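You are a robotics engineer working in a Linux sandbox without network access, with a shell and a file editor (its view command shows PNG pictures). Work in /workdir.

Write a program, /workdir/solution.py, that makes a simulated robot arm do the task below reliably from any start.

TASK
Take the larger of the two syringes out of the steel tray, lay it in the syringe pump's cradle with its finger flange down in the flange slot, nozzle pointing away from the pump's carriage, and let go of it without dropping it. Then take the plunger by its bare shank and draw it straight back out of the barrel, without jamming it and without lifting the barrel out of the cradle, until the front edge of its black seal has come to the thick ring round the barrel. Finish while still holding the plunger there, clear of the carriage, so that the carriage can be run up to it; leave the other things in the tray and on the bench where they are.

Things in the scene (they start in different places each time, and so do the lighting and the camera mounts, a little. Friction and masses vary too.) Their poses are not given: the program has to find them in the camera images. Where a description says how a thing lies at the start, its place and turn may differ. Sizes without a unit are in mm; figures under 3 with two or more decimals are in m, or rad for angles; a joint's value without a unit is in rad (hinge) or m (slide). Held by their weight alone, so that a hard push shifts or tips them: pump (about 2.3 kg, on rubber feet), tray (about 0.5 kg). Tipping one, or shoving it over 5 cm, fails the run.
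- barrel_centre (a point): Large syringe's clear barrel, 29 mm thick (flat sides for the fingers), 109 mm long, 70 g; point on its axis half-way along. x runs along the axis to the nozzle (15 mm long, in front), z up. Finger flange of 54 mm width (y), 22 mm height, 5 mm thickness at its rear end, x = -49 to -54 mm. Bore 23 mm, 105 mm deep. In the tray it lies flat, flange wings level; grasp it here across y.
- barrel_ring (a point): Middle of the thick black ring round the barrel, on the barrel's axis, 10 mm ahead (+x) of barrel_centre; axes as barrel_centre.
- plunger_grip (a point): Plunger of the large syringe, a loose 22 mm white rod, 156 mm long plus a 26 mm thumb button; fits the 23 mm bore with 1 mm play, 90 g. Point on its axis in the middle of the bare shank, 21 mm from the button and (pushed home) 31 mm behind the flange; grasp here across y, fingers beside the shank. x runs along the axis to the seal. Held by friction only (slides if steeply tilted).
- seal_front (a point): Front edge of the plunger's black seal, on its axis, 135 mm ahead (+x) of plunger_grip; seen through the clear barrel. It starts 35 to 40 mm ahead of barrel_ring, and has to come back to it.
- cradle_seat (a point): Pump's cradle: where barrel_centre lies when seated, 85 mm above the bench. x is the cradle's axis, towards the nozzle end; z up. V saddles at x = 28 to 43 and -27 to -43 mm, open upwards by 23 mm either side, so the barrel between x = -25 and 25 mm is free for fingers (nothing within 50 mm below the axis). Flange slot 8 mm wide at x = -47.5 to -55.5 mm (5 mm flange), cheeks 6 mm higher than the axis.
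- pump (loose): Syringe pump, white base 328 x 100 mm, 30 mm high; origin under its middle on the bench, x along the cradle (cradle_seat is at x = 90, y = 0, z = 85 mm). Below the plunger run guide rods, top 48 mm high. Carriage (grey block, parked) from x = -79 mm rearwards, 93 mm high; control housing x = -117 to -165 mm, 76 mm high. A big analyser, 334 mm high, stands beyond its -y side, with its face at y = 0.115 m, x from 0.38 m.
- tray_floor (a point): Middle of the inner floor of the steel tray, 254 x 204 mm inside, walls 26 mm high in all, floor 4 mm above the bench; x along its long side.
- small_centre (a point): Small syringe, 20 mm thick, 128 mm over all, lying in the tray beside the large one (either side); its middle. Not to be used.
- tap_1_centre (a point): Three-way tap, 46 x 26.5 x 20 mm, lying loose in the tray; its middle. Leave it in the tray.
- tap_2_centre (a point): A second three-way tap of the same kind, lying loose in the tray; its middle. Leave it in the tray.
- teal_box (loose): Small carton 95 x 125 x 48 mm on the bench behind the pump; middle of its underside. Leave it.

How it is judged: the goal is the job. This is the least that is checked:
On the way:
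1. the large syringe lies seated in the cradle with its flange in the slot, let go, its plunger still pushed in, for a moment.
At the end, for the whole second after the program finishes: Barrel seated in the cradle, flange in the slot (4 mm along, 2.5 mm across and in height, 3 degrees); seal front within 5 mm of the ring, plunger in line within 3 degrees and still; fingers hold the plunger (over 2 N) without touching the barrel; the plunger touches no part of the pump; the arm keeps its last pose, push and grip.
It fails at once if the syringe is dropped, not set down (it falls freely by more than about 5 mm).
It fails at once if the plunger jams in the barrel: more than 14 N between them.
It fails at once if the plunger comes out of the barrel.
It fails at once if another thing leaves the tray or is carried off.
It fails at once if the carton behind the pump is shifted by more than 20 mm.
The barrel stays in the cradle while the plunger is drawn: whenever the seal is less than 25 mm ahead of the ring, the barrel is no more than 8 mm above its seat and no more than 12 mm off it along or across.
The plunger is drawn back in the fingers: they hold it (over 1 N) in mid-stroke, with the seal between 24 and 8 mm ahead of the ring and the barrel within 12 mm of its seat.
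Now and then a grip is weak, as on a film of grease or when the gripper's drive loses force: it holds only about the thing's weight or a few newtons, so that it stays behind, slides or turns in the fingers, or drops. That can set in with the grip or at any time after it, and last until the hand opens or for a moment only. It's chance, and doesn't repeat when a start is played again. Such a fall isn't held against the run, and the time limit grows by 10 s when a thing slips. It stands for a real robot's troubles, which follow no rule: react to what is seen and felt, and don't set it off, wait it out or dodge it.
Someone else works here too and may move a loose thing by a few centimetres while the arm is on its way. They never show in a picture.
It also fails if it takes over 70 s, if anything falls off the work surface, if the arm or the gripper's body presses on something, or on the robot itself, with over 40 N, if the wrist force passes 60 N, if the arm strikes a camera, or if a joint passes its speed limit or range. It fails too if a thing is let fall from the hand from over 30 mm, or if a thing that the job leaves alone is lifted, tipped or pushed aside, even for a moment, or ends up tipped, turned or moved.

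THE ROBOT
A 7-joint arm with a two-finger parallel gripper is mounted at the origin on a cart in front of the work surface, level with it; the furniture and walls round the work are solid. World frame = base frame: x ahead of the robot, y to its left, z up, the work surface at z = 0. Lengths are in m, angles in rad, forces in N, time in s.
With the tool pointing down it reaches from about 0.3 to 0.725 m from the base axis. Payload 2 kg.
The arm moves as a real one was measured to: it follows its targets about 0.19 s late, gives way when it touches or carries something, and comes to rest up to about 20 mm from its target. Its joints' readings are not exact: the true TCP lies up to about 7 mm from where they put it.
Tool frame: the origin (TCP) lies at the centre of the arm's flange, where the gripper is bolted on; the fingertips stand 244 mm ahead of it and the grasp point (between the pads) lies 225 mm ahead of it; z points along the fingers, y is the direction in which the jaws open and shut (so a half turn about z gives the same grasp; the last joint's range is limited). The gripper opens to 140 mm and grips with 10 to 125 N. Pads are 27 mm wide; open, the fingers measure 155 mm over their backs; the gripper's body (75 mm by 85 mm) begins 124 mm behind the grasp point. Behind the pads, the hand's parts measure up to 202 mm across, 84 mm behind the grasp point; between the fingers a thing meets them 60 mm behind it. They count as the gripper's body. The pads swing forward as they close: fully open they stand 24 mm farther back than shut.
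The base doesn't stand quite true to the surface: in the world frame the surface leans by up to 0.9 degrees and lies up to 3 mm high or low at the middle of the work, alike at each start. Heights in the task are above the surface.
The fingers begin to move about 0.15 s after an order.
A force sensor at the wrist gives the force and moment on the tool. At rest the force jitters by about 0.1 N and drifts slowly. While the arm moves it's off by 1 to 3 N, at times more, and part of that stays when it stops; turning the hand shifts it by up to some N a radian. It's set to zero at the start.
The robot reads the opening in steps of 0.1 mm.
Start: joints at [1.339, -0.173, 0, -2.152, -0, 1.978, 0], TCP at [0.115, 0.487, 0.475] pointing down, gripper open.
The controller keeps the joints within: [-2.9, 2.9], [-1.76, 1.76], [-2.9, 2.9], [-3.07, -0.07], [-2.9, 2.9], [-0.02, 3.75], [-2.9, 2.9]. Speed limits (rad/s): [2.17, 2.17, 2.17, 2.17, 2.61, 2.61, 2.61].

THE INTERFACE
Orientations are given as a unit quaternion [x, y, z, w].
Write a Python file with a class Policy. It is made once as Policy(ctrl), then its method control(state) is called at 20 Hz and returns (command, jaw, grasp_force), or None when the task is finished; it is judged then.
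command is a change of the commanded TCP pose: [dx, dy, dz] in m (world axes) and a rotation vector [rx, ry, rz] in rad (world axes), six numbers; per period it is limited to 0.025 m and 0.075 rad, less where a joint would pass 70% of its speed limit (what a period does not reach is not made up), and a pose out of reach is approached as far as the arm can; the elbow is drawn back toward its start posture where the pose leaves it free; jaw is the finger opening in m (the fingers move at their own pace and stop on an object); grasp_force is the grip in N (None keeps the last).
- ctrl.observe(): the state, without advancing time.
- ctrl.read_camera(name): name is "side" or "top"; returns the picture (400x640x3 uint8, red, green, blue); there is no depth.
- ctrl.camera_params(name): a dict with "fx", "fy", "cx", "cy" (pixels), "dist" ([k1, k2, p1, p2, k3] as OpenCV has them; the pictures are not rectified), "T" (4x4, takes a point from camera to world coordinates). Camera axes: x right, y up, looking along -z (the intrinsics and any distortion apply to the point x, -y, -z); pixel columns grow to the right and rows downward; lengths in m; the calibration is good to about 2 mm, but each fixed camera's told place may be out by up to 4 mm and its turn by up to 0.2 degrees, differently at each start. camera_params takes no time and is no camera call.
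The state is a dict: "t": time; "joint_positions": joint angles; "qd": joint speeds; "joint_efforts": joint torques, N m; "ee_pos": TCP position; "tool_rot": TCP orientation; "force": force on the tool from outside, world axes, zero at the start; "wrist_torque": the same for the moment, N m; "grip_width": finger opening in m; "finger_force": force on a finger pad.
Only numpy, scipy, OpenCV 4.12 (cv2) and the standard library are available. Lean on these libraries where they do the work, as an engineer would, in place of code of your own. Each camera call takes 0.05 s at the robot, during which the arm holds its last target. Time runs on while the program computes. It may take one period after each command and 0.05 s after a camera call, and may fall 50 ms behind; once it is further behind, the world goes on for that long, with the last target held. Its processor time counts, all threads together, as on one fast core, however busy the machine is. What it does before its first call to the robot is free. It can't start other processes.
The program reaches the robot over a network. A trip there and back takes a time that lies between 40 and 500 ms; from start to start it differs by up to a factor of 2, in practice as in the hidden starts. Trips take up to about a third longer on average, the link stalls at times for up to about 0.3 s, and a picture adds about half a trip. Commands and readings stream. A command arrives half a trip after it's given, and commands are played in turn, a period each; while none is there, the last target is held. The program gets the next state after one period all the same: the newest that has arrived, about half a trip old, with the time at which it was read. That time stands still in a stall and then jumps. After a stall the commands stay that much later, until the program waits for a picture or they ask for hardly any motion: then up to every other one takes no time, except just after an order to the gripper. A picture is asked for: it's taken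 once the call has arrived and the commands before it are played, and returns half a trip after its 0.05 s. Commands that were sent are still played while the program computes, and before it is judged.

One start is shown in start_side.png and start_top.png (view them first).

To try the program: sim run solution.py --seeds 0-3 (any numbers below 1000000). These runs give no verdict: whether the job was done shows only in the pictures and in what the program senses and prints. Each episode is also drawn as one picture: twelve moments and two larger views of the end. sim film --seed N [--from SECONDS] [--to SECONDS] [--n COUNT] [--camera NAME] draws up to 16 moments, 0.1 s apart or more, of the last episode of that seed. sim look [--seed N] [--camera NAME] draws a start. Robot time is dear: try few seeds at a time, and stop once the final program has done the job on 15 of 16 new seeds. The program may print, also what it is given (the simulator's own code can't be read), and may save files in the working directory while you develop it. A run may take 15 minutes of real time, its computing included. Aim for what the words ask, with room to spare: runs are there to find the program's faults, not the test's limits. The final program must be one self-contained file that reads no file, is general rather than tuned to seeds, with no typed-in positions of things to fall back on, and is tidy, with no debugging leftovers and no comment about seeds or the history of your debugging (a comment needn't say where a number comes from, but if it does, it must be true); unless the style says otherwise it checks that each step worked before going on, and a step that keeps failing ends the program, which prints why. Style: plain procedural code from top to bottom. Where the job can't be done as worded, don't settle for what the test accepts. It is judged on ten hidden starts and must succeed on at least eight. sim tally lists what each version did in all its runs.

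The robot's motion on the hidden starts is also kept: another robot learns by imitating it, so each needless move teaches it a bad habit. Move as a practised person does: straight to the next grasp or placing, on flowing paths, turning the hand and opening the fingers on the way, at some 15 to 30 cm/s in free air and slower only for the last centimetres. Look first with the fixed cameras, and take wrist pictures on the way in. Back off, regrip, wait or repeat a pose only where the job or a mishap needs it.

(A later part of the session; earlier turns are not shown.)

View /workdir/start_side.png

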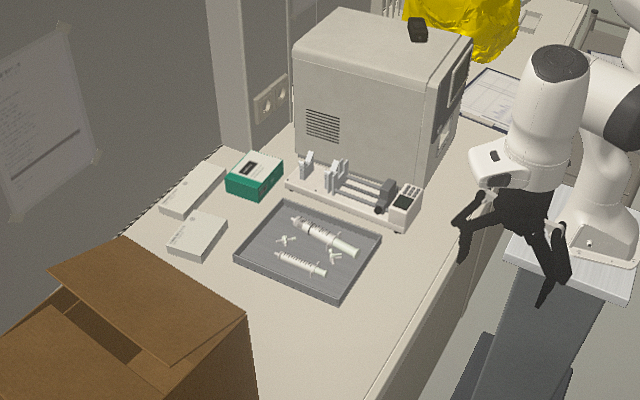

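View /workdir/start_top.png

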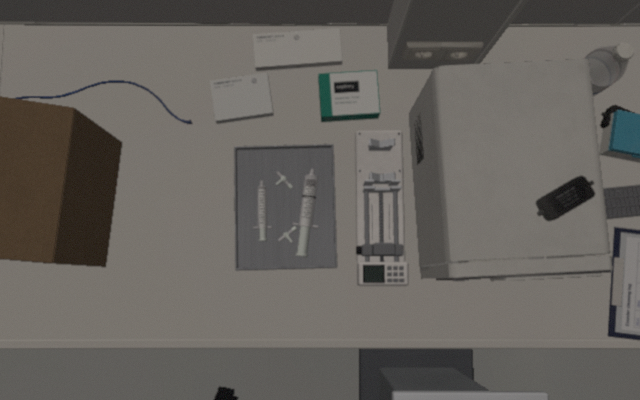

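```bash
cd /workdir; cat > probe2.py <<'E'
import numpy as np, cv2, pickle, time
from scipy.spatial.transform import Rotation as R
class Policy:
    def __init__(s, ctrl):
        s.c=ctrl; s.log=[]; s.pics=[]; s.g=s.run(); s.jaw=0.14
    def control(s, st):
        s.st=st
        try: d=next(s.g)
        except StopIteration:
            pickle.dump(dict(log=s.log,pics=s.pics,par={n:s.c.camera_params(n) for n in('top','side')}),open('d/m%d.pk'%(time.time()*1000),'wb')); return None
        s.p=s.p+d[:3]; s.r=R.from_rotvec(d[3:])*s.r
        s.log.append(dict(st,cp=s.p.copy(),cr=s.r.as_quat()))
        return d,s.jaw,20
    def mv(s,p,r,T,lin=False):
        p0,r0=s.p.copy(),s.r; dv=(r*r0.inv()).as_rotvec(); n=int(T*20); u0=0
        for i in range(1,n+1):
            x=i/n; u=x if lin else 10*x**3-15*x**4+6*x**5
            yield np.r_[(np.array(p)-p0)*(u-u0),dv*(u-u0)]; u0=u
    def hold(s,T):
        for i in range(int(T*20)): yield np.zeros(6)
    def pic(s):
        s.pics.append(dict(top=s.c.read_camera('top'),side=s.c.read_camera('side'),st=s.c.observe()))
    def run(s):
        s.p=s.st['ee_pos'].copy(); s.r=R.from_quat(s.st['tool_rot']); s.pic()
        D=R.from_quat([1,0,0,0]); s.jaw=0.06
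        yield from s.mv([.54,.42,.34],D,2.5); yield from s.hold(1.5); s.pic()
        yield from s.mv([.54,.42,.31],D,1); yield from s.hold(1); s.pic()
        yield from s.mv([.54,.42,.42],D,1); s.jaw=0.029
        yield from s.mv([.59,.23,.39],D,1.5); yield from s.hold(1); s.pic()
        for ax in range(3):
            for sg in(1,-1):
                e=np.zeros(3); e[ax]=.03*sg
                yield from s.mv(s.p+e,D,2,True); yield from s.hold(.7)
        s.jaw=0.05
        yield from s.mv([.50,.23,.38],D,1.5); yield from s.hold(1); s.pic()
        for k in range(40):
            yield np.r_[np.array([1,1,1])*.004*(1 if k%2 else -1)*(.5 if k in(0,) else 1),0,0,0]
        yield from s.hold(1)
E
sim run probe2.py --seeds 0; cat > v2.py <<'E'
import pickle,glob,cv2,numpy as np
from scipy.spatial.transform import Rotation as R
np.set_printoptions(precision=1,suppress=True,linewidth=200)
D=pickle.load(open(sorted(glob.glob('d/m*.pk'))[-1],'rb'))
for i,l in enumerate(D['log']):
    if i%3==0: print(i,'%.2f'%l['t'],l['cp']*1e3,(l['ee_pos']-l['cp'])*1e3,np.degrees((R.from_quat(l['tool_rot'])*R.from_quat(l['cr']).inv()).as_rotvec()),l['force'],'%.1f'%(l['grip_width']*1e3))
cv2.imwrite('pics/T.png',np.vstack([np.hstack([p['top'],p['side']]) for p in D['pics'][1:]])[:,:,::-1])
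E
python3 v2.py
```

View /workdir/pics/T.png

```text
seed 0: ran (35.19 s)
  peaks (forces smoothed over 0.04 s; joint_speed as a share of its limit): {'wrist_N': 1.37, 'joint_speed': 0.26}
seed 0 drawn, picture: /workdir/pics/film_5_0.png
1 run
0 0.00 [114.8 486.3 471.6] [-0.  0.  0.] [-0.  0.  0.] [0. 0. 0.] 140.1
3 0.56 [116.7 486.  471. ] [-1.9  0.3  0.6] [-0.   0.   0.3] [-0.1 -0.1  0. ] 140.1
6 0.71 [124.1 484.8 468.7] [-9.4  1.5  2.9] [-0.   0.   1.7] [-0.1 -0.  -0.1] 135.9
9 0.84 [139.4 482.4 464. ] [-24.5   3.8   7.6] [-0.   0.   4.4] [-0.2  0.  -0.2] 103.1
12 0.99 [163.4 478.7 456.5] [-45.2   6.7  14.3] [-0.1  0.1  8.3] [-0.6  0.4 -0.2] 65.6
15 1.16 [195.8 473.6 446.5] [-65.8   9.   21.5] [-0.4  0.3 12.3] [-0.6  0.2  0.1] 60.0
18 1.30 [235.3 467.5 434.3] [-87.1  11.7  28.9] [-0.5  0.6 16.2] [-1.4  0.   0.1] 60.0
21 1.43 [280.  460.5 420.5] [-107.8   14.5   35.8] [-0.4  0.8 20.1] [-0.  -0.5 -0. ] 60.0
24 1.58 [327.4 453.1 405.8] [-121.4   15.    39.4] [-0.2  0.8 22.6] [0.1 0.7 0.5] 60.0
27 1.76 [374.8 445.7 391.1] [-121.9   10.6   37.2] [-0.1  0.8 22.6] [ 0.4  0.1 -0.9] 60.0
30 1.91 [419.5 438.8 377.3] [-121.9    7.4   37. ] [-0.2  0.5 22.5] [ 1.6 -1.  -0. ] 60.0
33 2.06 [459.  432.6 365.1] [-115.4    4.3   35.6] [-0.6  0.1 21.3] [ 1.8 -1.   0. ] 60.0
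36 2.20 [491.4 427.6 355. ] [-105.6    1.8   32.6] [-0.7  0.  19.4] [ 1.  -1.5 -0. ] 60.0
39 2.36 [515.4 423.8 347.6] [-85.8  -1.5  26. ] [-0.8  0.1 15.6] [ 1.8 -1.5 -0.4] 60.0
42 2.51 [530.6 421.5 342.9] [-64.9  -4.   18.6] [-0.7 -0.  11.8] [ 1.9 -2.6 -0.7] 60.0
45 2.66 [538.1 420.3 340.6] [-43.2  -5.8  10.6] [-0.6 -0.3  7.9] [ 2.7 -2.1 -0.3] 60.0
48 2.81 [540. 420. 340.] [-23.6  -7.1   3.3] [-0.6 -0.7  4.5] [ 2.9 -2.4 -0.6] 60.0
51 2.95 [540. 420. 340.] [-10.9  -7.6  -1.2] [-0.7 -1.   2.4] [ 3.  -2.4  0. ] 60.0
54 3.11 [540. 420. 340.] [-4.7 -6.3 -3.2] [-0.7 -1.   1.3] [ 2.8 -2.2 -0.3] 60.0
57 3.26 [540. 420. 340.] [-3.5 -4.6 -3.2] [-0.4 -0.8  0.9] [ 2.4 -2.3 -0. ] 60.0
60 3.40 [540. 420. 340.] [-3.5 -3.6 -2.7] [-0.2 -0.7  0.8] [ 1.9 -2.5  0.2] 60.0
63 3.54 [540. 420. 340.] [-3.4 -3.3 -2.6] [ 0.1 -0.5  0.7] [ 2.1 -2.3 -0.2] 60.0
66 3.71 [540. 420. 340.] [-3.2 -3.3 -2.9] [ 0.3 -0.3  0.6] [ 2.1 -2.6 -0.2] 60.0
69 3.85 [540. 420. 340.] [-3.  -3.3 -3.1] [ 0.4 -0.2  0.6] [ 2.2 -2.5 -0.1] 60.0
72 4.01 [540. 420. 340.] [-2.9 -3.2 -3.3] [ 0.4 -0.2  0.5] [ 2.1 -2.4 -0.1] 60.0
75 4.16 [540. 420. 340.] [-2.9 -3.  -3.4] [ 0.4 -0.2  0.5] [ 2.1 -2.6 -0. ] 60.0
78 4.28 [540. 420. 340.] [-2.8 -3.  -3.5] [ 0.4 -0.2  0.5] [ 2.2 -2.4 -0.2] 60.0
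81 4.95 [540.  420.  339.7] [-2.4 -2.9 -3.5] [ 0.4 -0.1  0.5] [ 2.2 -2.4 -0.2] 60.0
84 5.09 [540.  420.  336.9] [-2.5 -2.9 -0.6] [ 0.4 -0.1  0.5] [ 2.1 -2.5 -0.1] 60.0
87 5.25 [540.  420.  330.5] [-2.6 -2.8  5.8] [ 0.4 -0.1  0.5] [ 2.  -2.7 -0.1] 60.0
90 5.40 [540.  420.  322.2] [-2.6 -2.7 13.7] [ 0.4 -0.1  0.5] [ 2.1 -2.3 -0.1] 60.0
93 5.55 [540.  420.  314.9] [-2.6 -2.7 18.4] [0.3 0.1 0.5] [ 2.3 -2.3  0.7] 60.0
96 5.69 [540.  420.  310.8] [-2.5 -2.9 16.5] [-0.   0.5  0.5] [ 2.3 -2.5  0.5] 60.0
99 5.84 [540. 420. 310.] [-2.1 -2.6  9.3] [-0.3  0.8  0.5] [ 2.5 -2.6 -0.3] 60.0
102 5.97 [540. 420. 310.] [-1.5 -2.2  3.1] [-0.4  0.9  0.5] [ 2.3 -2.6  0.1] 60.0
105 6.15 [540. 420. 310.] [-1.1 -1.9 -0.9] [-0.4  0.9  0.5] [ 2.2 -2.3 -0.3] 60.0
108 6.28 [540. 420. 310.] [-1.1 -1.8 -1.1] [-0.4  0.9  0.5] [ 2.2 -2.3 -0.2] 60.0
111 6.44 [540. 420. 310.] [-1.  -1.8 -1.2] [-0.4  0.9  0.5] [ 2.3 -2.3 -0.2] 60.0
114 6.58 [540. 420. 310.] [-1.  -1.8 -1.2] [-0.4  0.9  0.5] [ 2.3 -2.3 -0. ] 60.0
117 6.75 [540. 420. 310.] [-1.  -1.8 -1.3] [-0.4  0.9  0.5] [ 2.3 -2.2  0. ] 60.0
120 6.90 [540.  420.  310.1] [-1.  -1.8 -1.5] [-0.4  0.9  0.5] [ 2.1 -2.3  0.1] 60.0
123 7.56 [540.  420.  316.4] [-1.  -1.8 -7.8] [-0.4  0.9  0.5] [ 2.3 -2.3 -0.1] 60.0
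126 7.71 [540.  420.  335.9] [ -1.   -1.8 -27.3] [-0.4  0.9  0.5] [ 2.2 -2.2 -0.1] 60.0
129 7.86 [540. 420. 365.] [ -0.9  -1.7 -56.2] [-0.4  0.8  0.5] [ 2.3 -2.4 -0.3] 60.0
132 8.01 [540.  420.  394.1] [  0.7  -0.3 -78.5] [-0.1  0.3  0.5] [ 2.1 -2.6 -1.4] 60.0
135 8.16 [540.  420.  413.6] [  2.    0.9 -76.5] [0.2 0.1 0.6] [ 1.8 -2.5 -1. ] 60.0
138 8.31 [540.  420.  419.9] [  2.    1.  -50.2] [ 0.3 -0.   0.6] [ 2.1 -2.6  0.2] 60.0
141 8.46 [540.1 419.5 419.9] [  0.9   0.7 -20.4] [ 0.5 -0.2  0.6] [ 1.9 -2.4  1.3] 60.0
144 8.60 [541.8 413.3 418.9] [-1.5  6.2 -4.3] [ 0.6 -0.3  0.6] [ 2.3 -2.9  0.9] 60.0
147 8.76 [546.1 396.8 416.3] [-5.9 22.3  0.5] [ 0.6 -0.2  0.6] [ 2.4 -2.2 -0.4] 50.1
150 8.90 [553.1 370.3 412.2] [-11.8  47.3   4.6] [ 0.5 -0.2  0.5] [ 1.9 -2.1 -0.1] 29.0
153 9.06 [561.9 336.8 406.9] [-15.8  73.2   7.9] [ 0.2 -0.  -0.2] [ 1.3 -1.8  0.5] 29.0
156 9.20 [571.2 301.5 401.3] [-17.4  91.8   8.2] [-0.2  0.5 -0.7] [ 2.  -2.  -0.4] 29.0
159 9.34 [579.5 269.9 396.3] [-15.4  96.5   8. ] [-0.5  0.8 -0.9] [ 2.6 -1.6 -0.2] 29.0
162 9.45 [585.7 246.5 392.6] [-13.   94.1   8.1] [-0.6  0.8 -1. ] [ 2.5 -2.2  0.5] 29.0
165 9.65 [589.  233.7 390.6] [-3.1 57.8  3.7] [-0.8  0.8 -1.1] [ 3.2 -4.2  0. ] 29.0
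168 9.79 [590.  230.1 390. ] [ 1.4 34.8  0.6] [-0.9  0.8 -1.1] [ 2.1 -2.8  0. ] 29.0
171 9.96 [590. 230. 390.] [ 5.  13.8 -2.8] [-0.9  0.8 -1. ] [ 1.8 -3.2 -0.5] 29.0
174 10.11 [590. 230. 390.] [ 6.2  4.1 -4.5] [-0.9  0.8 -0.9] [ 2.4 -3.   0. ] 29.0
177 10.26 [590. 230. 390.] [ 6.   2.  -4.9] [-0.9  0.8 -0.9] [ 2.  -2.4 -0.2] 29.0
180 10.40 [590. 230. 390.] [ 5.7  1.9 -4.8] [-0.8  0.8 -0.9] [ 2.2 -2.5  0. ] 29.0
183 10.55 [590. 230. 390.] [ 5.4  2.2 -4.7] [-0.8  0.8 -0.8] [ 2.3 -2.5  0.1] 29.0
186 10.71 [590. 230. 390.] [ 5.2  2.8 -4.7] [-0.8  0.8 -0.8] [ 2.3 -2.6  0.1] 29.0
189 10.86 [590. 230. 390.] [ 5.1  3.  -4.8] [-0.7  0.9 -0.8] [ 2.2 -2.5  0.2] 29.0
192 11.53 [592.3 230.  390. ] [ 3.   2.7 -4.8] [-0.6  0.9 -0.8] [ 2.1 -2.5 -0.1] 29.0
195 11.67 [594.5 230.  390. ] [ 0.7  2.7 -4.8] [-0.6  0.9 -0.8] [ 2.  -2.6 -0.1] 29.0
198 11.81 [596.8 230.  390. ] [-1.4  2.5 -4.8] [-0.5  0.9 -0.8] [ 2.1 -2.5 -0.1] 29.0
201 11.97 [599. 230. 390.] [-3.3  1.7 -4.8] [-0.5  0.9 -0.9] [ 2.4 -2.6 -0.3] 29.0
204 12.10 [601.3 230.  390. ] [-5.3  1.1 -4.8] [-0.4  0.9 -0.9] [ 2.3 -2.5 -0.3] 29.0
207 12.27 [603.5 230.  390. ] [-7.2  0.3 -4.8] [-0.4  0.9 -1. ] [ 2.  -2.4 -0.2] 29.0
210 12.43 [605.8 230.  390. ] [-8.9 -0.4 -4.3] [-0.3  0.9 -1. ] [ 2.  -2.3 -0.2] 29.0
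213 12.57 [608. 230. 390.] [-10.3  -0.9  -3. ] [-0.2  0.7 -1. ] [ 2.3 -2.2  0. ] 29.0
216 12.72 [610.3 230.  390. ] [-11.5  -1.3  -1.7] [-0.1  0.6 -1. ] [ 2.1 -2.5  0.1] 29.0
219 12.88 [612.5 230.  390. ] [-12.1  -1.4  -1.3] [-0.   0.5 -1. ] [ 2.  -2.5  0.1] 29.0
222 13.03 [614.8 230.  390. ] [-12.2  -1.4  -1.6] [ 0.   0.4 -1. ] [ 2.2 -2.9  0. ] 29.0
225 13.18 [617. 230. 390.] [-12.   -1.3  -1.9] [ 0.1  0.3 -1. ] [ 2.1 -2.4  0.2] 29.0
228 13.31 [619.3 230.  390. ] [-12.1  -1.3  -2.1] [ 0.1  0.2 -1. ] [ 2.  -2.7 -0.1] 29.0
231 13.47 [620. 230. 390.] [-10.2  -1.2  -2.3] [ 0.2  0.1 -1. ] [ 1.7 -2.3  0.1] 29.0
234 13.62 [620. 230. 390.] [-8.  -1.1 -2.4] [ 0.3 -0.  -1. ] [ 2.  -2.5 -0.2] 29.0
237 13.78 [620. 230. 390.] [-5.8 -1.  -2.6] [ 0.3 -0.1 -1. ] [ 2.3 -2.6  0.1] 29.0
240 13.93 [620. 230. 390.] [-5.  -0.9 -2.9] [ 0.3 -0.2 -1. ] [ 2.1 -2.5  0.1] 29.0
243 14.07 [620. 230. 390.] [-4.8 -0.7 -2.9] [ 0.3 -0.2 -1. ] [ 2.  -2.2  0.2] 29.0
246 14.22 [617.8 230.  390. ] [-2.6 -0.6 -2.8] [ 0.3 -0.2 -0.9] [ 2.  -2.4  0.1] 29.0
249 14.36 [615.5 230.  390. ] [-0.3 -0.6 -2.8] [ 0.4 -0.2 -0.9] [ 2.  -2.4  0.1] 29.0
252 14.53 [613.3 230.  390. ] [ 1.9 -0.4 -2.8] [ 0.4 -0.2 -0.9] [ 2.  -2.5  0.3] 29.0
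255 14.68 [611. 230. 390.] [ 3.9  0.2 -2.8] [ 0.4 -0.2 -0.8] [ 2.2 -2.4 -0.1] 29.0
258 14.81 [608.8 230.  390. ] [ 5.9  0.9 -2.8] [ 0.4 -0.2 -0.7] [ 2.3 -2.4  0.1] 29.0
261 14.95 [606.5 230.  390. ] [ 7.9  1.5 -2.8] [ 0.4 -0.2 -0.7] [ 2.2 -2.6 -0.1] 29.0
264 15.12 [604.3 230.  390. ] [ 9.6  2.2 -3.5] [ 0.4 -0.1 -0.6] [ 1.9 -2.4  0.3] 29.0
267 15.26 [602. 230. 390.] [11.1  2.5 -4.6] [ 0.3  0.  -0.5] [ 2.1 -2.6  0. ] 29.0
270 15.42 [599.8 230.  390. ] [12.3  2.9 -5.9] [ 0.3  0.2 -0.4] [ 2.1 -2.6  0.1] 29.0
273 15.57 [597.5 230.  390. ] [12.8  3.  -6.2] [ 0.2  0.3 -0.4] [ 2.3 -2.8  0.1] 29.0
276 15.72 [595.3 230.  390. ] [13.   2.9 -5.9] [ 0.2  0.4 -0.3] [ 2.6 -2.3  0.3] 29.0
279 15.85 [593. 230. 390.] [13.2  2.7 -5.6] [ 0.2  0.5 -0.2] [ 2.1 -2.4 -0. ] 29.0
282 16.02 [590.8 230.  390. ] [12.7  2.5 -5.3] [ 0.2  0.7 -0.2] [ 2.4 -2.6  0.1] 29.0
285 16.15 [590. 230. 390.] [11.5  2.3 -5.2] [ 0.1  0.8 -0.1] [ 2.3 -2.4 -0.2] 29.0
288 16.32 [590. 230. 390.] [ 8.8  2.1 -5.1] [ 0.1  0.9 -0. ] [ 2.2 -2.5  0.1] 29.0
291 16.40 [590. 230. 390.] [ 7.7  2.  -5.1] [ 0.1  1.  -0. ] [ 1.8 -2.7  0. ] 29.0
294 16.62 [590. 230. 390.] [ 6.   1.8 -4.7] [0.1 1.1 0. ] [ 2.3 -2.4 -0.1] 29.0
297 16.77 [590. 230. 390.] [ 5.7  1.7 -4.7] [0.1 1.1 0. ] [ 2.3 -2.3 -0.1] 29.0
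300 16.93 [590.  232.2 390. ] [ 5.7 -0.6 -4.8] [0.  1.1 0. ] [ 2.4 -2.4 -0.2] 29.0
303 17.07 [590.  234.5 390. ] [ 5.7 -2.8 -4.8] [0.  1.1 0. ] [ 2.4 -2.6 -0.1] 29.0
306 17.23 [590.  236.7 390. ] [ 5.3 -4.2 -4.8] [0.1 1.1 0.1] [ 2.3 -2.7 -0.1] 29.0
309 17.37 [590. 239. 390.] [ 4.7 -4.9 -4.9] [0.1 1.1 0.3] [ 2.2 -2.7 -0.2] 29.0
312 17.52 [590.  241.2 390. ] [ 4.1 -5.6 -4.9] [0.2 1.1 0.4] [ 2.1 -2.7 -0.4] 29.0
315 17.67 [590.  243.5 390. ] [ 3.5 -6.3 -4.9] [0.2 1.2 0.5] [ 1.9 -2.6 -0.3] 29.0
318 17.82 [590.  245.7 390. ] [ 2.9 -7.  -4.9] [0.2 1.2 0.5] [ 2.1 -2.4 -0. ] 29.0
321 17.95 [590. 248. 390.] [ 2.3 -7.8 -4.9] [0.2 1.2 0.5] [ 2.2 -2.2  0.2] 29.0
324 18.12 [590.  250.2 390. ] [ 1.6 -8.3 -4.9] [0.3 1.2 0.5] [ 2.3 -2.4 -0. ] 29.0
327 18.27 [590.  252.5 390. ] [ 0.9 -9.  -4.9] [0.3 1.2 0.5] [ 2.2 -2.6 -0. ] 29.0
330 18.38 [590.  254.7 390. ] [  0.5 -10.1  -4.9] [0.3 1.2 0.4] [ 2.3 -2.6  0.2] 29.0
333 18.57 [590. 257. 390.] [-0.6 -9.7 -4.8] [0.3 1.2 0.5] [ 2.1 -2.4  0.3] 29.0
336 18.73 [590.  259.2 390. ] [ -1.1 -10.6  -4.7] [0.3 1.2 0.5] [ 2.  -2.4 -0.2] 29.0
339 18.87 [590. 260. 390.] [-1.5 -9.9 -4.3] [0.3 1.1 0.4] [ 2.2 -2.5 -0.1] 29.0
342 19.02 [590. 260. 390.] [-2.  -8.  -3.7] [0.3 1.1 0.4] [ 2.2 -2.8 -0.2] 29.0
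345 19.15 [590. 260. 390.] [-2.6 -6.1 -3.2] [0.4 1.  0.5] [ 2.2 -2.6  0. ] 29.0
348 19.31 [590. 260. 390.] [-2.9 -4.8 -2.9] [0.4 1.  0.5] [ 2.  -2.3 -0.1] 29.0
351 19.48 [590. 260. 390.] [-3.  -4.8 -2.8] [0.4 1.  0.5] [ 2.1 -2.4 -0.2] 29.0
354 19.62 [590.  257.8 390. ] [-3.  -2.5 -2.8] [0.4 1.  0.5] [ 2.2 -2.3 -0. ] 29.0
357 19.77 [590.  255.5 390. ] [-3.  -0.3 -2.8] [0.4 1.  0.5] [ 2.1 -2.4 -0. ] 29.0
360 19.92 [590.  253.3 390. ] [-3.   2.  -2.8] [0.4 1.  0.5] [ 2.2 -2.4 -0.1] 29.0
363 20.06 [590. 251. 390.] [-3.   4.2 -2.8] [0.4 1.  0.5] [ 2.3 -2.4 -0. ] 29.0
366 20.23 [590.  248.8 390. ] [-2.8  6.  -2.8] [0.3 1.  0.4] [ 2.  -2.3 -0.1] 29.0
369 20.37 [590.  246.5 390. ] [-2.2  7.  -2.8] [0.3 0.9 0.3] [ 2.  -2.7  0.1] 29.0
372 20.52 [590.  244.3 390. ] [-1.3  7.2 -2.8] [0.3 0.9 0.1] [ 2.3 -2.6  0.1] 29.0
375 20.68 [590. 242. 390.] [-0.5  7.6 -2.8] [ 0.2  0.9 -0.1] [ 2.4 -2.3 -0.2] 29.0
378 20.82 [590.  239.8 390. ] [ 0.2  8.1 -2.8] [ 0.2  0.9 -0.2] [ 2.  -2.4  0. ] 29.0
381 20.98 [590.  237.5 390. ] [ 0.9  8.5 -2.8] [ 0.2  0.9 -0.4] [ 2.3 -2.4 -0.1] 29.0
384 21.12 [590.  235.3 390. ] [ 1.6  9.1 -2.8] [ 0.2  0.9 -0.6] [ 2.3 -2.2 -0. ] 29.0
387 21.26 [590. 233. 390.] [ 2.3  9.7 -2.9] [ 0.2  0.9 -0.7] [ 2.4 -2.3  0.2] 29.0
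390 21.43 [590.  230.8 390. ] [ 3.   9.8 -3.3] [ 0.1  0.9 -0.9] [ 2.4 -2.   0. ] 29.0
393 21.57 [590. 230. 390.] [ 3.5  8.6 -3.8] [ 0.1  1.  -0.9] [ 2.2 -2.1 -0.2] 29.0
396 21.72 [590. 230. 390.] [ 4.   6.6 -4.3] [ 0.1  1.  -0.9] [ 2.2 -2.3 -0. ] 29.0
399 21.88 [590. 230. 390.] [ 4.5  4.8 -4.8] [ 0.   1.1 -0.9] [ 2.2 -2.6  0. ] 29.0
402 22.02 [590. 230. 390.] [ 4.6  4.4 -4.8] [ 0.   1.1 -0.9] [ 2.2 -2.2  0.1] 29.0
405 22.15 [590. 230. 390.] [ 4.6  4.4 -4.8] [ 0.   1.1 -0.9] [ 2.1 -2.2  0.1] 29.0
408 22.15 [590.  230.  392.3] [ 4.6  4.4 -7.1] [ 0.   1.1 -0.9] [ 2.1 -2.2  0.1] 29.0
411 22.48 [590.  230.  394.5] [ 4.6  4.4 -9.3] [ 0.   1.1 -0.9] [ 2.3 -2.2  0.1] 29.0
414 22.62 [590.  230.  396.8] [  4.6   4.4 -11.5] [ 0.   1.1 -0.9] [ 2.1 -2.4  0. ] 29.0
417 22.77 [590. 230. 399.] [  4.5   4.4 -12.6] [ 0.1  1.  -0.9] [ 2.2 -2.4 -0.1] 29.0
420 22.92 [590.  230.  401.2] [  4.4   4.3 -13. ] [ 0.1  0.8 -0.9] [ 2.1 -2.3  0.2] 29.0
423 23.07 [590.  230.  403.5] [  4.2   4.2 -13. ] [ 0.2  0.6 -0.9] [ 2.  -2.6  0.3] 29.0
426 23.23 [590.  230.  405.8] [  4.    4.2 -13.1] [ 0.3  0.5 -0.9] [ 1.8 -2.1  0.1] 29.0
429 23.36 [590. 230. 408.] [  3.9   4.1 -13.6] [ 0.3  0.3 -0.9] [ 2.2 -2.3 -0. ] 29.0
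432 23.52 [590.  230.  410.3] [  3.7   4.  -13.8] [ 0.4  0.2 -0.9] [ 2.2 -2.2 -0.1] 29.0
435 23.68 [590.  230.  412.5] [  3.5   4.  -14.1] [ 0.5 -0.  -0.9] [ 1.7 -2.6  0. ] 29.0
438 23.81 [590.  230.  414.8] [  3.2   3.8 -14.7] [ 0.5 -0.1 -0.9] [ 2.4 -2.4 -0.1] 29.0
441 23.97 [590. 230. 417.] [  2.7   3.6 -14.9] [ 0.5 -0.1 -0.9] [ 2.2 -2.4 -0.3] 29.0
444 24.06 [590.  230.  419.3] [  2.3   3.5 -16. ] [ 0.5 -0.1 -0.9] [ 2.2 -2.4 -0.4] 29.0
447 24.06 [590. 230. 420.] [  2.3   3.5 -16.7] [ 0.5 -0.1 -0.9] [ 2.2 -2.4 -0.4] 29.0
450 24.43 [590. 230. 420.] [  1.    3.  -11.9] [ 0.5 -0.1 -0.9] [ 2.2 -2.6  0.4] 29.0
453 24.57 [590. 230. 420.] [  0.8   2.9 -10.6] [ 0.5 -0.1 -0.9] [ 2.3 -2.2  0. ] 29.0
456 24.73 [590. 230. 420.] [ 0.8  2.9 -9.1] [ 0.5 -0.1 -0.9] [ 1.7 -2.2  0.2] 29.0
459 24.86 [590. 230. 420.] [ 0.8  2.9 -8.2] [ 0.5 -0.1 -0.9] [ 2.2 -2.3  0. ] 29.0
462 25.02 [590.  230.  417.8] [ 0.8  2.9 -5.9] [ 0.5 -0.1 -0.9] [ 2.  -2.3  0.1] 29.0
465 25.17 [590.  230.  415.5] [ 0.8  2.9 -3.7] [ 0.5 -0.1 -0.9] [ 2.1 -2.3 -0.1] 29.0
468 25.32 [590.  230.  413.3] [ 0.8  2.9 -1.4] [ 0.5 -0.1 -0.9] [ 2.1 -2.3 -0. ] 29.0
471 25.47 [590. 230. 411.] [0.8 2.9 0.8] [ 0.5 -0.1 -0.9] [ 2.1 -2.3 -0. ] 29.0
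474 25.62 [590.  230.  408.8] [0.8 2.9 3.1] [ 0.5 -0.1 -0.9] [ 2.1 -2.4  0. ] 29.0
477 25.77 [590.  230.  406.5] [0.6 2.7 4.8] [ 0.5 -0.1 -0.9] [ 2.1 -2.2  0.3] 29.0
480 25.78 [590.  230.  404.3] [0.5 2.7 7. ] [ 0.5 -0.1 -0.9] [ 2.2 -2.2  0.3] 29.0
483 26.07 [590. 230. 402.] [-0.4  2.3  6. ] [ 0.3  0.3 -0.9] [ 2.3 -2.5  0.2] 29.0
486 26.23 [590.  230.  399.8] [-0.5  2.3  7.1] [ 0.3  0.4 -0.9] [ 2.1 -2.5  0.1] 29.0
489 26.38 [590.  230.  397.5] [-0.7  2.2  7.9] [ 0.2  0.5 -0.9] [ 2.3 -2.8  0.2] 29.0
492 26.51 [590.  230.  395.3] [-0.9  2.1  8.3] [ 0.2  0.7 -0.9] [ 2.2 -2.4  0.2] 29.0
495 26.68 [590. 230. 393.] [-1.1  2.   8.2] [ 0.1  0.9 -0.9] [ 2.1 -2.3 -0. ] 29.0
498 26.82 [590.  230.  390.8] [-1.1  2.   8.2] [ 0.1  0.9 -0.9] [ 2.  -2.7  0. ] 29.0
501 26.92 [590. 230. 390.] [-1.   2.   7.6] [ 0.1  1.  -0.9] [ 2.1 -2.4 -0. ] 29.0
504 26.92 [590. 230. 390.] [-1.   2.   7.6] [ 0.1  1.  -0.9] [ 2.1 -2.4 -0. ] 29.0
507 27.26 [590. 230. 390.] [-1.   2.   2.4] [ 0.1  1.  -0.9] [ 2.5 -2.3 -0.2] 29.0
510 27.43 [590. 230. 390.] [-1.   2.   0.7] [ 0.   1.  -0.9] [ 2.3 -2.3  0. ] 29.0
513 27.57 [590. 230. 390.] [-1.   2.   0.4] [ 0.   1.  -0.9] [ 2.3 -2.3  0.2] 29.0
516 27.73 [589.2 230.  389.9] [-0.2  2.   0.5] [ 0.1  1.  -0.9] [ 2.2 -2.3  0.1] 29.0
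519 27.87 [584.8 230.  389.4] [4.3 2.  1. ] [ 0.1  1.  -0.9] [ 2.2 -2.4  0.2] 29.0
522 28.02 [575.3 230.  388.4] [13.7  2.   2. ] [ 0.1  1.  -0.9] [ 2.3 -2.3  0.3] 49.5
525 28.17 [561.4 230.  386.8] [27.2  1.8  2.3] [ 0.   1.  -0.9] [ 2.5 -2.1  0.3] 50.0
528 28.32 [545. 230. 385.] [41.4  1.3 -0.1] [-0.   1.1 -0.9] [ 2.7 -2.3  0.3] 50.0
531 28.42 [528.6 230.  383.2] [54.   1.3 -0.8] [-0.   1.2 -0.8] [ 2.2 -2.5  0.2] 50.0
534 28.42 [514.7 230.  381.6] [67.9  1.3  0.8] [-0.   1.2 -0.8] [ 2.2 -2.5  0.2] 50.0
537 28.77 [505.2 230.  380.6] [50.4  1.6 -0.3] [0.  1.4 0.2] [ 1.4 -2.1  0.1] 50.0
540 28.93 [500.8 230.  380.1] [49.5  0.4  0.9] [0.1 1.3 0.3] [ 3.  -2.5  0.5] 50.0
543 29.07 [500. 230. 380.] [40.1  0.1 -1.6] [0.  1.4 0.4] [ 2.9 -2.7 -0. ] 50.0
546 29.22 [500. 230. 380.] [27.5  1.2 -3.6] [-0.   1.5  0.4] [ 2.3 -2.8 -0.3] 50.0
549 29.36 [500. 230. 380.] [16.7  1.7 -4.1] [-0.   1.5  0.5] [ 1.8 -2.5  0.1] 50.0
552 29.52 [500. 230. 380.] [ 9.2  0.7 -3.7] [-0.   1.4  0.5] [ 1.6 -1.8 -0.2] 50.0
555 29.68 [500. 230. 380.] [ 6.8 -0.3 -3.5] [0.  1.4 0.5] [ 2.1 -2.4 -0.2] 50.0
558 29.81 [500. 230. 380.] [ 6.3 -0.5 -3.7] [0.  1.4 0.5] [ 2.3 -2.  -0. ] 50.0
561 29.98 [500. 230. 380.] [ 6.2 -0.6 -4. ] [0.  1.4 0.5] [ 2.3 -2.  -0. ] 50.0
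564 30.12 [498. 228. 378.] [ 8.2  1.4 -2. ] [0.  1.3 0.5] [ 2.3 -2.2 -0. ] 50.0
567 30.89 [502. 232. 382.] [ 4.2 -2.5 -6. ] [0.  1.3 0.5] [ 2.3 -2.2  0.1] 50.0
570 31.04 [498. 228. 378.] [ 8.   1.4 -2.3] [0.  1.3 0.5] [ 2.2 -2.4 -0.3] 50.0
573 31.20 [502. 232. 382.] [ 3.8 -2.5 -6.3] [0.  1.3 0.5] [ 2.5 -2.1  0.3] 50.0
576 31.35 [498. 228. 378.] [ 7.6  1.4 -2.4] [0.  1.3 0.5] [ 2.  -2.7 -0.2] 50.0
579 31.49 [502. 232. 382.] [ 3.5 -2.5 -6.4] [0.  1.3 0.5] [ 2.2 -2.3  0.2] 50.0
582 31.65 [498. 228. 378.] [ 7.3  1.5 -2.4] [0.  1.3 0.5] [ 2.  -2.6 -0.1] 50.0
585 31.80 [502. 232. 382.] [ 3.2 -2.5 -6.4] [0.  1.3 0.5] [ 2.3 -2.4  0.3] 50.0
588 31.82 [498. 228. 378.] [ 7.2  1.5 -2.4] [0.  1.3 0.5] [ 2.5 -2.1  0.5] 50.0
591 32.09 [502. 232. 382.] [ 2.8 -2.6 -6.9] [0.  1.3 0.5] [ 2.4 -2.2  0.1] 50.0
594 32.24 [498. 228. 378.] [ 6.3  1.3 -3.3] [0.  1.3 0.5] [ 2.3 -2.1  0.1] 50.0
597 32.38 [502. 232. 382.] [ 2.3 -2.6 -7. ] [0.  1.3 0.5] [ 2.4 -2.3  0.1] 50.0
600 32.55 [498. 228. 378.] [ 6.3  1.4 -3. ] [0.  1.3 0.5] [ 2.1 -2.4  0.1] 50.0
603 32.69 [502. 232. 382.] [ 2.2 -2.6 -6.9] [0.  1.3 0.5] [ 2.1 -2.6  0.2] 50.0
606 32.84 [502. 232. 382.] [ 2.2 -2.5 -6.9] [0.  1.3 0.5] [ 2.2 -2.2  0.3] 50.0
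609 32.99 [502. 232. 382.] [ 2.2 -2.5 -6.9] [0.  1.3 0.5] [ 2.  -2.7  0.2] 50.0
612 33.14 [502. 232. 382.] [ 2.1 -2.4 -6.8] [0.  1.3 0.5] [ 2.3 -2.4  0.2] 50.0
615 33.30 [502. 232. 382.] [ 1.8 -1.7 -6.4] [0.1 1.2 0.5] [ 2.3 -2.3  0.2] 50.0
618 33.43 [502. 232. 382.] [ 1.6 -1.5 -6.3] [0.1 1.2 0.5] [ 2.4 -2.4  0.3] 50.0
621 33.59 [502. 232. 382.] [ 1.6 -1.5 -6.3] [0.1 1.2 0.5] [ 2.4 -2.3  0.2] 50.0
```

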